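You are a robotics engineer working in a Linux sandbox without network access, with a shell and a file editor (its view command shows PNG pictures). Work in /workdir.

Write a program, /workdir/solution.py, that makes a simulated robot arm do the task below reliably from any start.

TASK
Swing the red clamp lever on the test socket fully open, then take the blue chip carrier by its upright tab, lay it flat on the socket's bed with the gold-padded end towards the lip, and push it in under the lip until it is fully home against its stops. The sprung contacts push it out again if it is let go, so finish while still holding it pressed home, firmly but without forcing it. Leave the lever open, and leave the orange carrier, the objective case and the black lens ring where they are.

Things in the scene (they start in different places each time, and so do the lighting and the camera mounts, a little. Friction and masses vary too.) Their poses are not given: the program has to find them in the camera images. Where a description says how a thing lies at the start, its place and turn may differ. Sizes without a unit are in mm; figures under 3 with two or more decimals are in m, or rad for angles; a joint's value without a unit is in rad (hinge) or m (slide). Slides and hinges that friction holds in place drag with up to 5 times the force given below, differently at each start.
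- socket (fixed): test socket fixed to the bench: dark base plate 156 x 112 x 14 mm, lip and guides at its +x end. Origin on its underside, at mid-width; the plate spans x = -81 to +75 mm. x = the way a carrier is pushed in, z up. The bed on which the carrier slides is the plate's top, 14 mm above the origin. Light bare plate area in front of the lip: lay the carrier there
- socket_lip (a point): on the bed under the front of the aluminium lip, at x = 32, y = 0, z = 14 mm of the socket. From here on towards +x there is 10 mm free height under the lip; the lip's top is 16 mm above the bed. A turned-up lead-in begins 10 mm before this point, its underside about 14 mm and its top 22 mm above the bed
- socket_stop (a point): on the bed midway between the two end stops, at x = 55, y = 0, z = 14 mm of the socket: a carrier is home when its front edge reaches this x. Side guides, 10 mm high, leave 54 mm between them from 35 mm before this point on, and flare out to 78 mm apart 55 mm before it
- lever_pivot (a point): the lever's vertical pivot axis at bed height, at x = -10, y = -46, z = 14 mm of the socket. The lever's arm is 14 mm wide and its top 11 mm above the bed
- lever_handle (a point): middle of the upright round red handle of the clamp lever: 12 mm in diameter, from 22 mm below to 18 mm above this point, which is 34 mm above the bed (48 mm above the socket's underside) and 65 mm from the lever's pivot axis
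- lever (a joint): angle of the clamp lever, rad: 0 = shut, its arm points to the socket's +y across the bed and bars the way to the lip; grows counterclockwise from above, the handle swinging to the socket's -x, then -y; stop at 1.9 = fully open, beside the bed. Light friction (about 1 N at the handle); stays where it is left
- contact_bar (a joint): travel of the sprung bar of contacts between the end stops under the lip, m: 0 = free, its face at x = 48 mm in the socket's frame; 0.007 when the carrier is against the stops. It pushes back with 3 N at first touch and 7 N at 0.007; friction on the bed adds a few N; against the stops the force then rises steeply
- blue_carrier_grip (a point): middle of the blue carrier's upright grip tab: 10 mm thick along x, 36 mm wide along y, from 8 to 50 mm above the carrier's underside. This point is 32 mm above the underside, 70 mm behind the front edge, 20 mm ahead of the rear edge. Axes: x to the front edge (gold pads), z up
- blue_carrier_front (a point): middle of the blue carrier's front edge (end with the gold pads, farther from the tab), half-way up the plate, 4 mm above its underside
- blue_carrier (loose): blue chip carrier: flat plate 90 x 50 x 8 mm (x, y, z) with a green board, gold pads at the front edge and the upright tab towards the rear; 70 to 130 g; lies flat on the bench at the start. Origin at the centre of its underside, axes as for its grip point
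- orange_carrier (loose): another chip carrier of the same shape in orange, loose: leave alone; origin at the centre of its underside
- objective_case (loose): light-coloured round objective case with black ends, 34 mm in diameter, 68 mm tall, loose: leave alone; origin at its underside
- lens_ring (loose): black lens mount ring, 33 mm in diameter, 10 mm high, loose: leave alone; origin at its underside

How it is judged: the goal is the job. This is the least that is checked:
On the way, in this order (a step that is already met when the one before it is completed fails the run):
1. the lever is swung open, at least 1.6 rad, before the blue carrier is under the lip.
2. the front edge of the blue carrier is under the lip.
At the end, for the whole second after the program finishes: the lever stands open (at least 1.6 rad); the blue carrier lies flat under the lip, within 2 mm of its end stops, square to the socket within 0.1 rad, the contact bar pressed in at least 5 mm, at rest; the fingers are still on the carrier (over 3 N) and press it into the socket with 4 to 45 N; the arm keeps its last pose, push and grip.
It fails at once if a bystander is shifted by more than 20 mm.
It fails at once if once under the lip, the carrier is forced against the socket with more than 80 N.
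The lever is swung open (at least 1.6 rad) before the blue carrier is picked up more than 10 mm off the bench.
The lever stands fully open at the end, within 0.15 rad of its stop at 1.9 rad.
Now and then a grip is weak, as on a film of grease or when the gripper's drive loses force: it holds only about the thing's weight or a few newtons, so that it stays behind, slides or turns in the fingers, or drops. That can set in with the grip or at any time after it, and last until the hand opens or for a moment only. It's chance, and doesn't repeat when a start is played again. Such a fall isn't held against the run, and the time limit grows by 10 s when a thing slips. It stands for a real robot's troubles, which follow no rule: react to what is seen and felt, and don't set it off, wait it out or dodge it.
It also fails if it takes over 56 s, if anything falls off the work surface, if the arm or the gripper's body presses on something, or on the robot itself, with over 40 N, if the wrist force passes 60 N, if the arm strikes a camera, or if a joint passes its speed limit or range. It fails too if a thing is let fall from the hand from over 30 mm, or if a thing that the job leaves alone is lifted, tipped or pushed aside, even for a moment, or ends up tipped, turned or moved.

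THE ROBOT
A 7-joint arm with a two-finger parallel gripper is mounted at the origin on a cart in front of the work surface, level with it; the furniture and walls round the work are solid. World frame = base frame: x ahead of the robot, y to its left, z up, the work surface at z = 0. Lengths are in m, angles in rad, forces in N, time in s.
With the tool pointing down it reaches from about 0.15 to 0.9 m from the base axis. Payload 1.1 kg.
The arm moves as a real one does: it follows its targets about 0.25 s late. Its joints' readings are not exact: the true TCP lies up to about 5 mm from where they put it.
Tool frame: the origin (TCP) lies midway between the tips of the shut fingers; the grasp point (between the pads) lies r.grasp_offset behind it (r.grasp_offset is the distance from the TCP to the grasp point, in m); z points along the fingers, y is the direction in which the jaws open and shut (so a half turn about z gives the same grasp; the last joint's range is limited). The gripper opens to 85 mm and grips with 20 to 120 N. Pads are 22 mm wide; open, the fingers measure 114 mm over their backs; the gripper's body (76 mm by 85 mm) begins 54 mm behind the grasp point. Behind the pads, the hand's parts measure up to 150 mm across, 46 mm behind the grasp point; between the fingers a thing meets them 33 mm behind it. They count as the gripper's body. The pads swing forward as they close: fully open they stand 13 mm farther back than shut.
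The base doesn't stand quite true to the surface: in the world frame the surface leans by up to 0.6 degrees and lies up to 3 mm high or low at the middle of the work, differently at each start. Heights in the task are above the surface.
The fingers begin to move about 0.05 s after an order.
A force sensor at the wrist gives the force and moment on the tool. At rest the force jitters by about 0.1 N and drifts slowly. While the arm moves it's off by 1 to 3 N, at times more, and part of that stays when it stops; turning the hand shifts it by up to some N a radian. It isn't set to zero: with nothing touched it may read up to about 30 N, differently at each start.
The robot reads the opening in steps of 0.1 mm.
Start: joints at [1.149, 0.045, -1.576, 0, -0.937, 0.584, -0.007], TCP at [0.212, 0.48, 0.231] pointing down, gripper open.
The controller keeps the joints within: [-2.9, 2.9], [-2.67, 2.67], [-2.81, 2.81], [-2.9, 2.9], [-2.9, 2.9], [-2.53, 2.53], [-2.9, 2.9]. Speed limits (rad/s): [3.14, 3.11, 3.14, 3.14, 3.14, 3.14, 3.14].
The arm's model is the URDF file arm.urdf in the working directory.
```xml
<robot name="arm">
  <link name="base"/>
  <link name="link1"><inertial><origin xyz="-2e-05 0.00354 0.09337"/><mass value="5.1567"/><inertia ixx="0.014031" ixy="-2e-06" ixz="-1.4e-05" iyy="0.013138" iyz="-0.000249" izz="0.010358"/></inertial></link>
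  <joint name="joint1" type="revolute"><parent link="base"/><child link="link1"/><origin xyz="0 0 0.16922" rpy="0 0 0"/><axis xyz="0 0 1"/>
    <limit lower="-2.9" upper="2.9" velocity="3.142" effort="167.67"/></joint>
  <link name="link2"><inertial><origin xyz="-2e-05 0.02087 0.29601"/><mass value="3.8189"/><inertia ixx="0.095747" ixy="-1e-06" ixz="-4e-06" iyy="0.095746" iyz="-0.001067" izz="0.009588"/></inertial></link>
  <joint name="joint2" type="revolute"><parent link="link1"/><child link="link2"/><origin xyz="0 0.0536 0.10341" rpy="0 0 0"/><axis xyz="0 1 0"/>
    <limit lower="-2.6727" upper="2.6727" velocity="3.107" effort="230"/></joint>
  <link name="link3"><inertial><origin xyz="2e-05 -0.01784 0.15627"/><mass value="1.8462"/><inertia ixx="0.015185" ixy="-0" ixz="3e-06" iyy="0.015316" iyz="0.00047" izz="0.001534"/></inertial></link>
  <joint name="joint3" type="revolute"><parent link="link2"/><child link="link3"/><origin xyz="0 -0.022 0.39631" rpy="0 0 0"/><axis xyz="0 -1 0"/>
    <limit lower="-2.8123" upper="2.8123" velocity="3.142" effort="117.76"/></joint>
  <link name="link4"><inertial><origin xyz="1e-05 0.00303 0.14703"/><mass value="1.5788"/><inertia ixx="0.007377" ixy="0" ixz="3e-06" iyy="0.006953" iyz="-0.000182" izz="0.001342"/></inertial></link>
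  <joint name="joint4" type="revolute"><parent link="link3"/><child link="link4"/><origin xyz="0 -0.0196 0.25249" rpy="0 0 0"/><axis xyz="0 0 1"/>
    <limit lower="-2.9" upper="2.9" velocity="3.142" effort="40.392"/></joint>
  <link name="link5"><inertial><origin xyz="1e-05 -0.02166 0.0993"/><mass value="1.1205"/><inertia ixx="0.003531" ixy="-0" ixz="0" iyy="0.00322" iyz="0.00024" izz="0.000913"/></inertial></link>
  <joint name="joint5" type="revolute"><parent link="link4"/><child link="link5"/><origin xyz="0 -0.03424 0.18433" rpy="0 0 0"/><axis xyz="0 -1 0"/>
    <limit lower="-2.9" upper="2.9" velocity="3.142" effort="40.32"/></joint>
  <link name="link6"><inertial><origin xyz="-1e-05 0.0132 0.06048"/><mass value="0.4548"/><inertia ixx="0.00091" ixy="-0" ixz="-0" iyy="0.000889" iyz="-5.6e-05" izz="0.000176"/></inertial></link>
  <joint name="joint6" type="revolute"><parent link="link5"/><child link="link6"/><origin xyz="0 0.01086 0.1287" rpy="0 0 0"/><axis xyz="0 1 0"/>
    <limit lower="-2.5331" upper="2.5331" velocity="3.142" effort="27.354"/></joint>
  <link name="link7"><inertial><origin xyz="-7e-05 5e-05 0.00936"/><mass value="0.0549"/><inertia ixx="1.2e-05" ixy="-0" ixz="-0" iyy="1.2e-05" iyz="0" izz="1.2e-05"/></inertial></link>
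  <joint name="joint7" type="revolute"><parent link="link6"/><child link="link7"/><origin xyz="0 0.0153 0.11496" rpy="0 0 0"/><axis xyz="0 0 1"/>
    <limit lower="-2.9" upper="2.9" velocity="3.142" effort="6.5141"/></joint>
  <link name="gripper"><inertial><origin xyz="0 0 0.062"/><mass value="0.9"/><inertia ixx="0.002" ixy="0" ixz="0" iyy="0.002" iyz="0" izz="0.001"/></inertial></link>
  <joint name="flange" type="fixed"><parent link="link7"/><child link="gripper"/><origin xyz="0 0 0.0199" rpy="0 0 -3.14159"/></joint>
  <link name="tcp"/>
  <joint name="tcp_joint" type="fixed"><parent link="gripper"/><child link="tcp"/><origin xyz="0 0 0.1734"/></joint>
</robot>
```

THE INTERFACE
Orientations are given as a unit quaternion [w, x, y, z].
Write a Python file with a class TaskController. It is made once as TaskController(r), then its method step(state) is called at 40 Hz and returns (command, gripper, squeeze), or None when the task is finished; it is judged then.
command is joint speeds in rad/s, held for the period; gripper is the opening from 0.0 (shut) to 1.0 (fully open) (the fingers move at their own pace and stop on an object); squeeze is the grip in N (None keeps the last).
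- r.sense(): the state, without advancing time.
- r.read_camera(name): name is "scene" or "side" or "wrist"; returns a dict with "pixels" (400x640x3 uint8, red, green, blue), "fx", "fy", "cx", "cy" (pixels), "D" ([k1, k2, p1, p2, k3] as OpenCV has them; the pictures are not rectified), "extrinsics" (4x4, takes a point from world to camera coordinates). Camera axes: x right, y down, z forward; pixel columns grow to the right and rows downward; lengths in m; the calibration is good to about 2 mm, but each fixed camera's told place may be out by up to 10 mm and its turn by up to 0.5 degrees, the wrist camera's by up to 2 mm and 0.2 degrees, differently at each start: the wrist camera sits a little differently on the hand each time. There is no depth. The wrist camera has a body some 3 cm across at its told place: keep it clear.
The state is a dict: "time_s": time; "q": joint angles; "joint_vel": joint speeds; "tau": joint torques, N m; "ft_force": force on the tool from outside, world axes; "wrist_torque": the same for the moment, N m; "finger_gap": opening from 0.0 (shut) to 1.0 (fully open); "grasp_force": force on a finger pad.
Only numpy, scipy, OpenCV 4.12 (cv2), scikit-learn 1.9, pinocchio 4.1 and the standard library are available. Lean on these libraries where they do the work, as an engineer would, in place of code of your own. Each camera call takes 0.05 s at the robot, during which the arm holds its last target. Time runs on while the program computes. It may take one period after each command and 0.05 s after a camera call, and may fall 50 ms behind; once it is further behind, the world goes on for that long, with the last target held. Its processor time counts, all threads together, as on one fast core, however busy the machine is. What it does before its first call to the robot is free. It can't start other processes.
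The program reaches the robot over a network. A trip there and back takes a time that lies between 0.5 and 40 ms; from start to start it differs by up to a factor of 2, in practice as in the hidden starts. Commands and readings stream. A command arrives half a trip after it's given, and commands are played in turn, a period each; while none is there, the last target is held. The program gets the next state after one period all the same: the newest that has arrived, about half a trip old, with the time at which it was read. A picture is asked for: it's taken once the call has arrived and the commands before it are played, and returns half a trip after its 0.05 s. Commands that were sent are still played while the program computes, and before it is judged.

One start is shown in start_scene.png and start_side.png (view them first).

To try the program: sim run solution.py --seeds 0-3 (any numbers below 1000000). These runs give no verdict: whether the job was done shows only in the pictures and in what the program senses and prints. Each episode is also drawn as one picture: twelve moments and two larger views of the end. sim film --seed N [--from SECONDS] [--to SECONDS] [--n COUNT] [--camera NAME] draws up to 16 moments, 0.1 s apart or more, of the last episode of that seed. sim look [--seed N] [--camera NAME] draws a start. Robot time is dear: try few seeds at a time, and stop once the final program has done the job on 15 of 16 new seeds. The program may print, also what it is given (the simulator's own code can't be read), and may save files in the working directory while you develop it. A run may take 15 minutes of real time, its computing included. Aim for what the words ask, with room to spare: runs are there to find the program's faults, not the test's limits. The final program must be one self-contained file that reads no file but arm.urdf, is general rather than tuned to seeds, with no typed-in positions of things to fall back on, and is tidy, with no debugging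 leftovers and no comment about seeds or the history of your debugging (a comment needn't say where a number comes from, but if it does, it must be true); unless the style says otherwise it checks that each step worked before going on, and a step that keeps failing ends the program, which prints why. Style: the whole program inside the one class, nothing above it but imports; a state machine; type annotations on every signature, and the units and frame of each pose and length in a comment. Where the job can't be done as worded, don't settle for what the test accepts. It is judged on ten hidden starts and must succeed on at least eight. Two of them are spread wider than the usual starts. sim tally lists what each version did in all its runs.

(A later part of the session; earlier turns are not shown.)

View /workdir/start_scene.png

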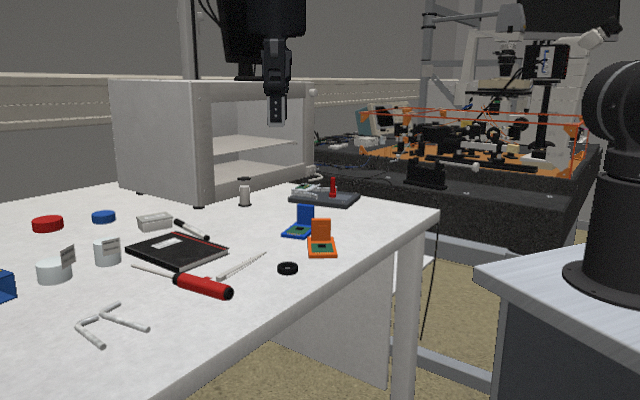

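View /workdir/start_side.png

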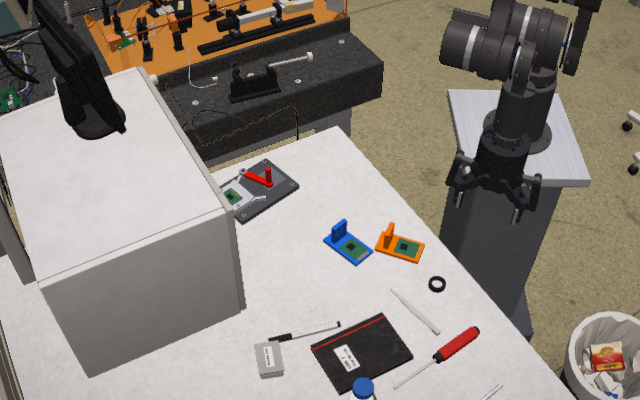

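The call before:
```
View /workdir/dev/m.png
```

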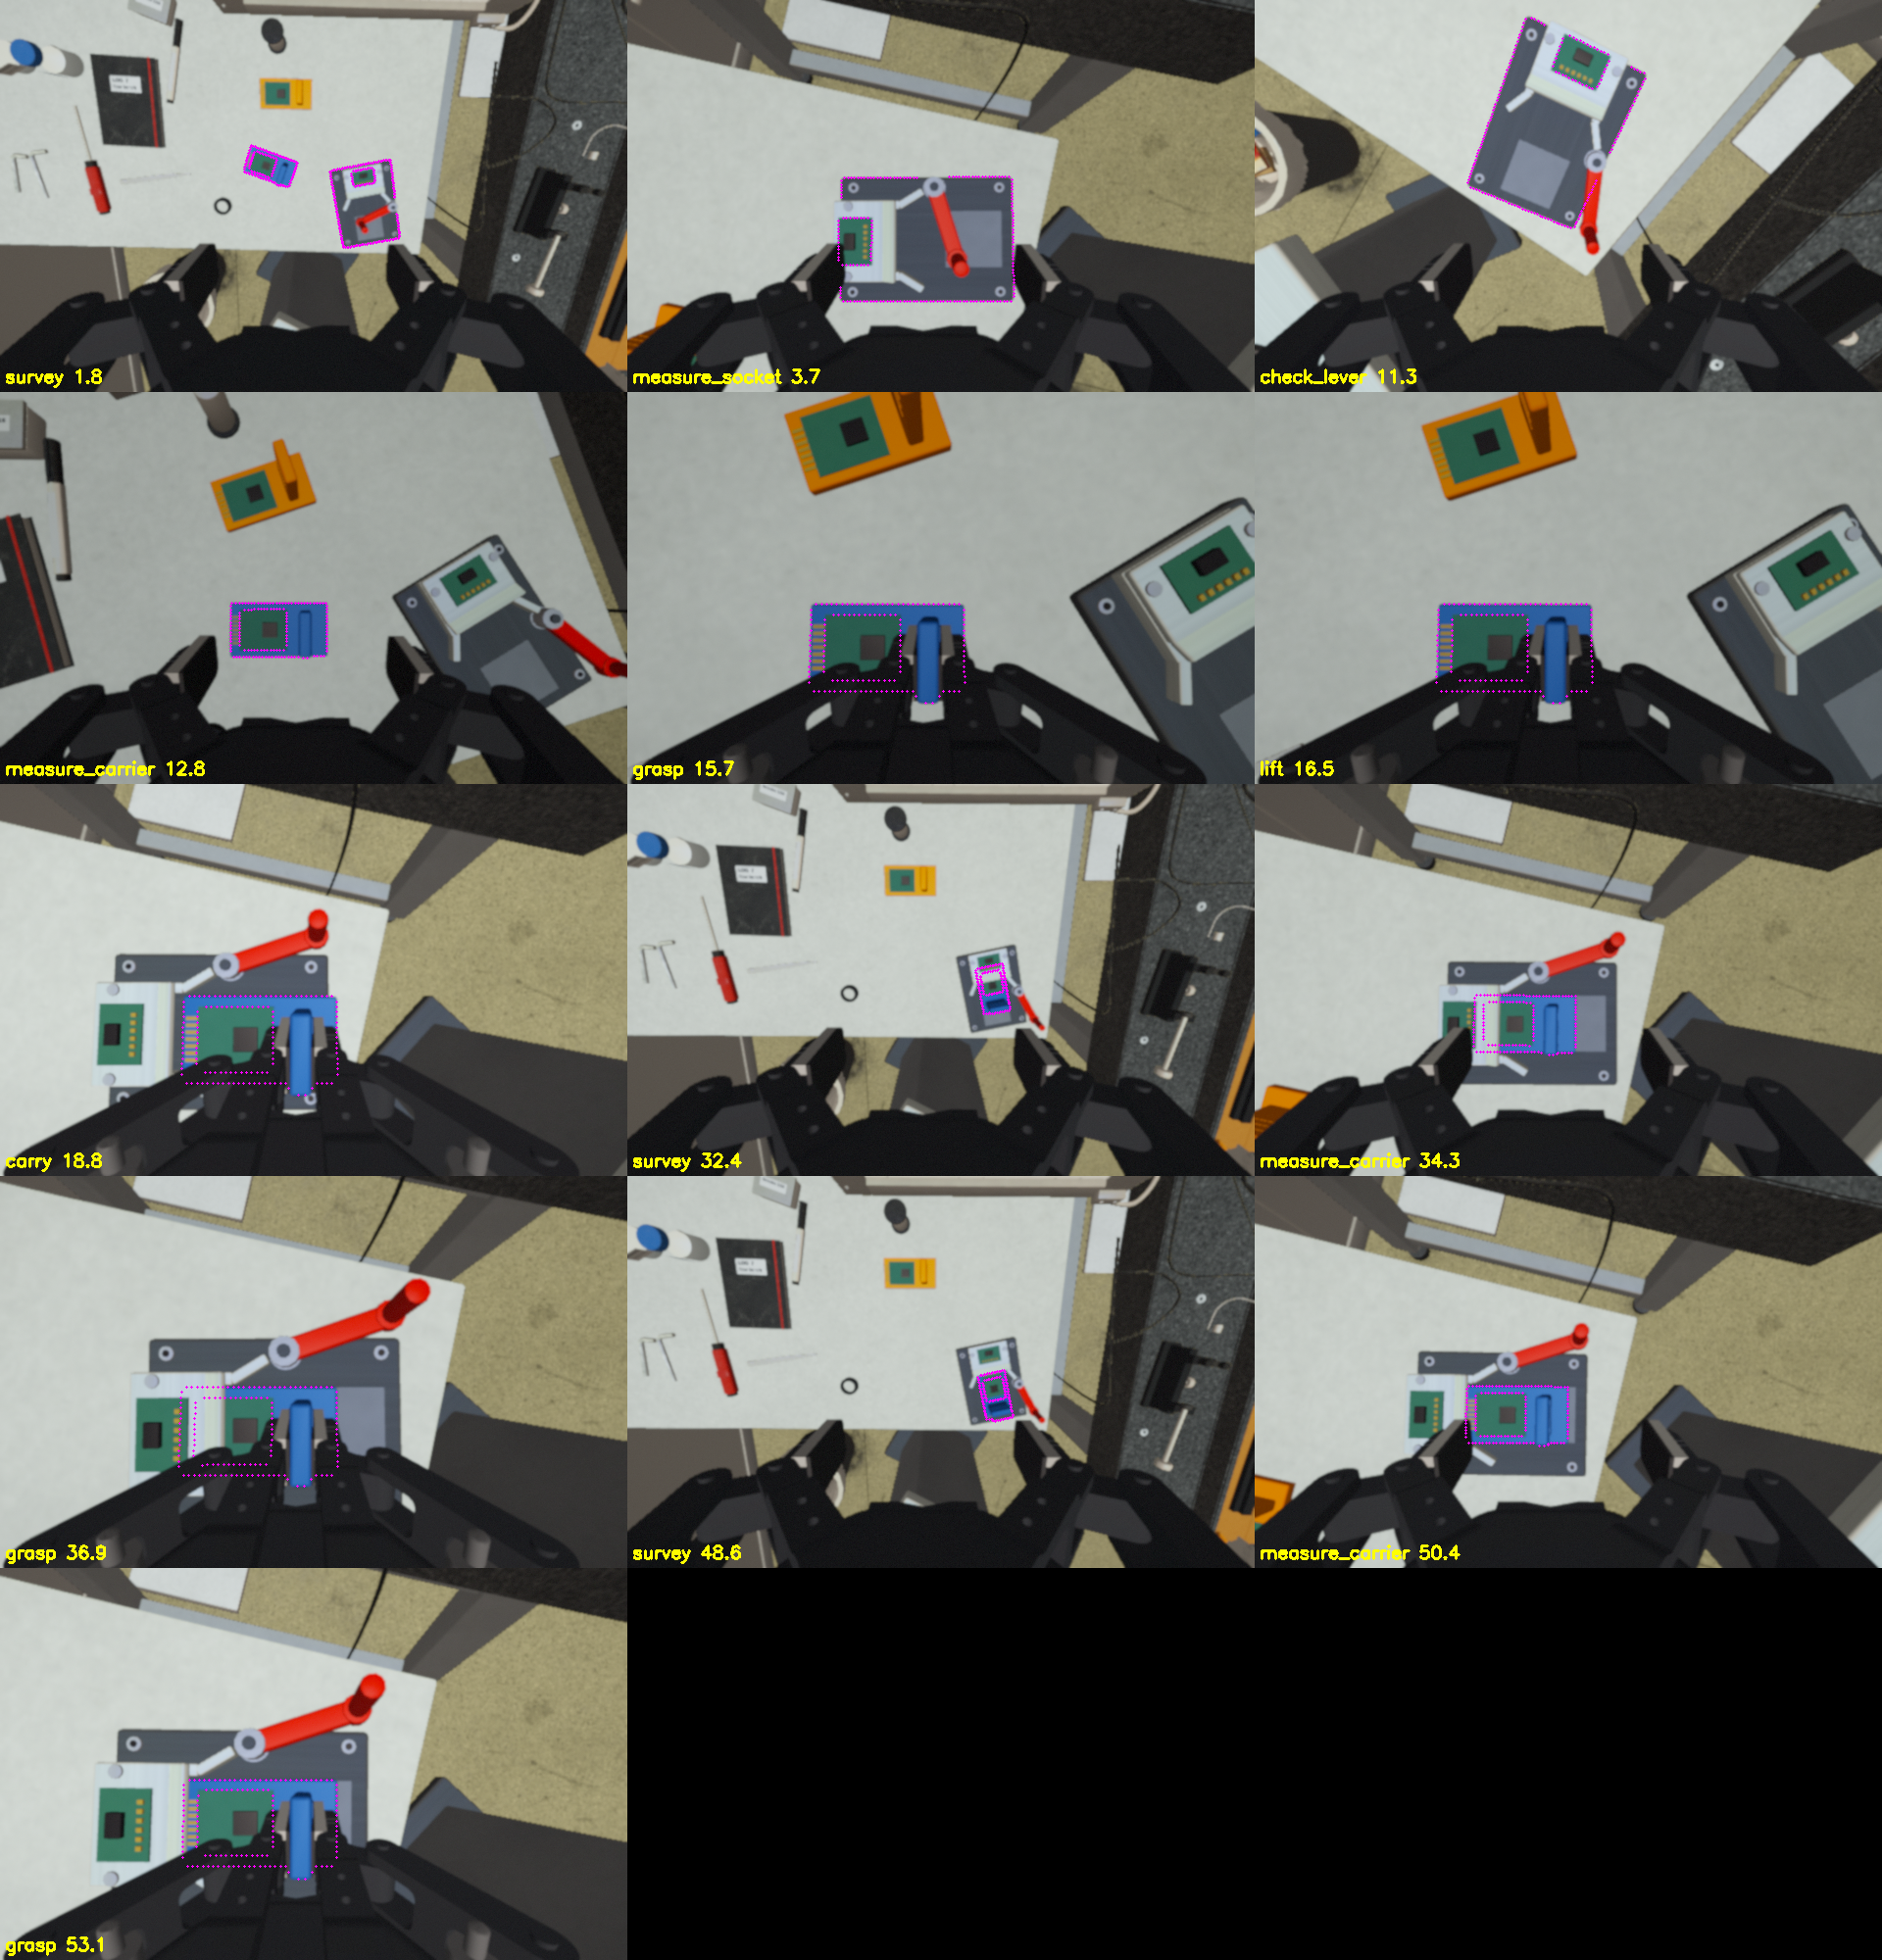

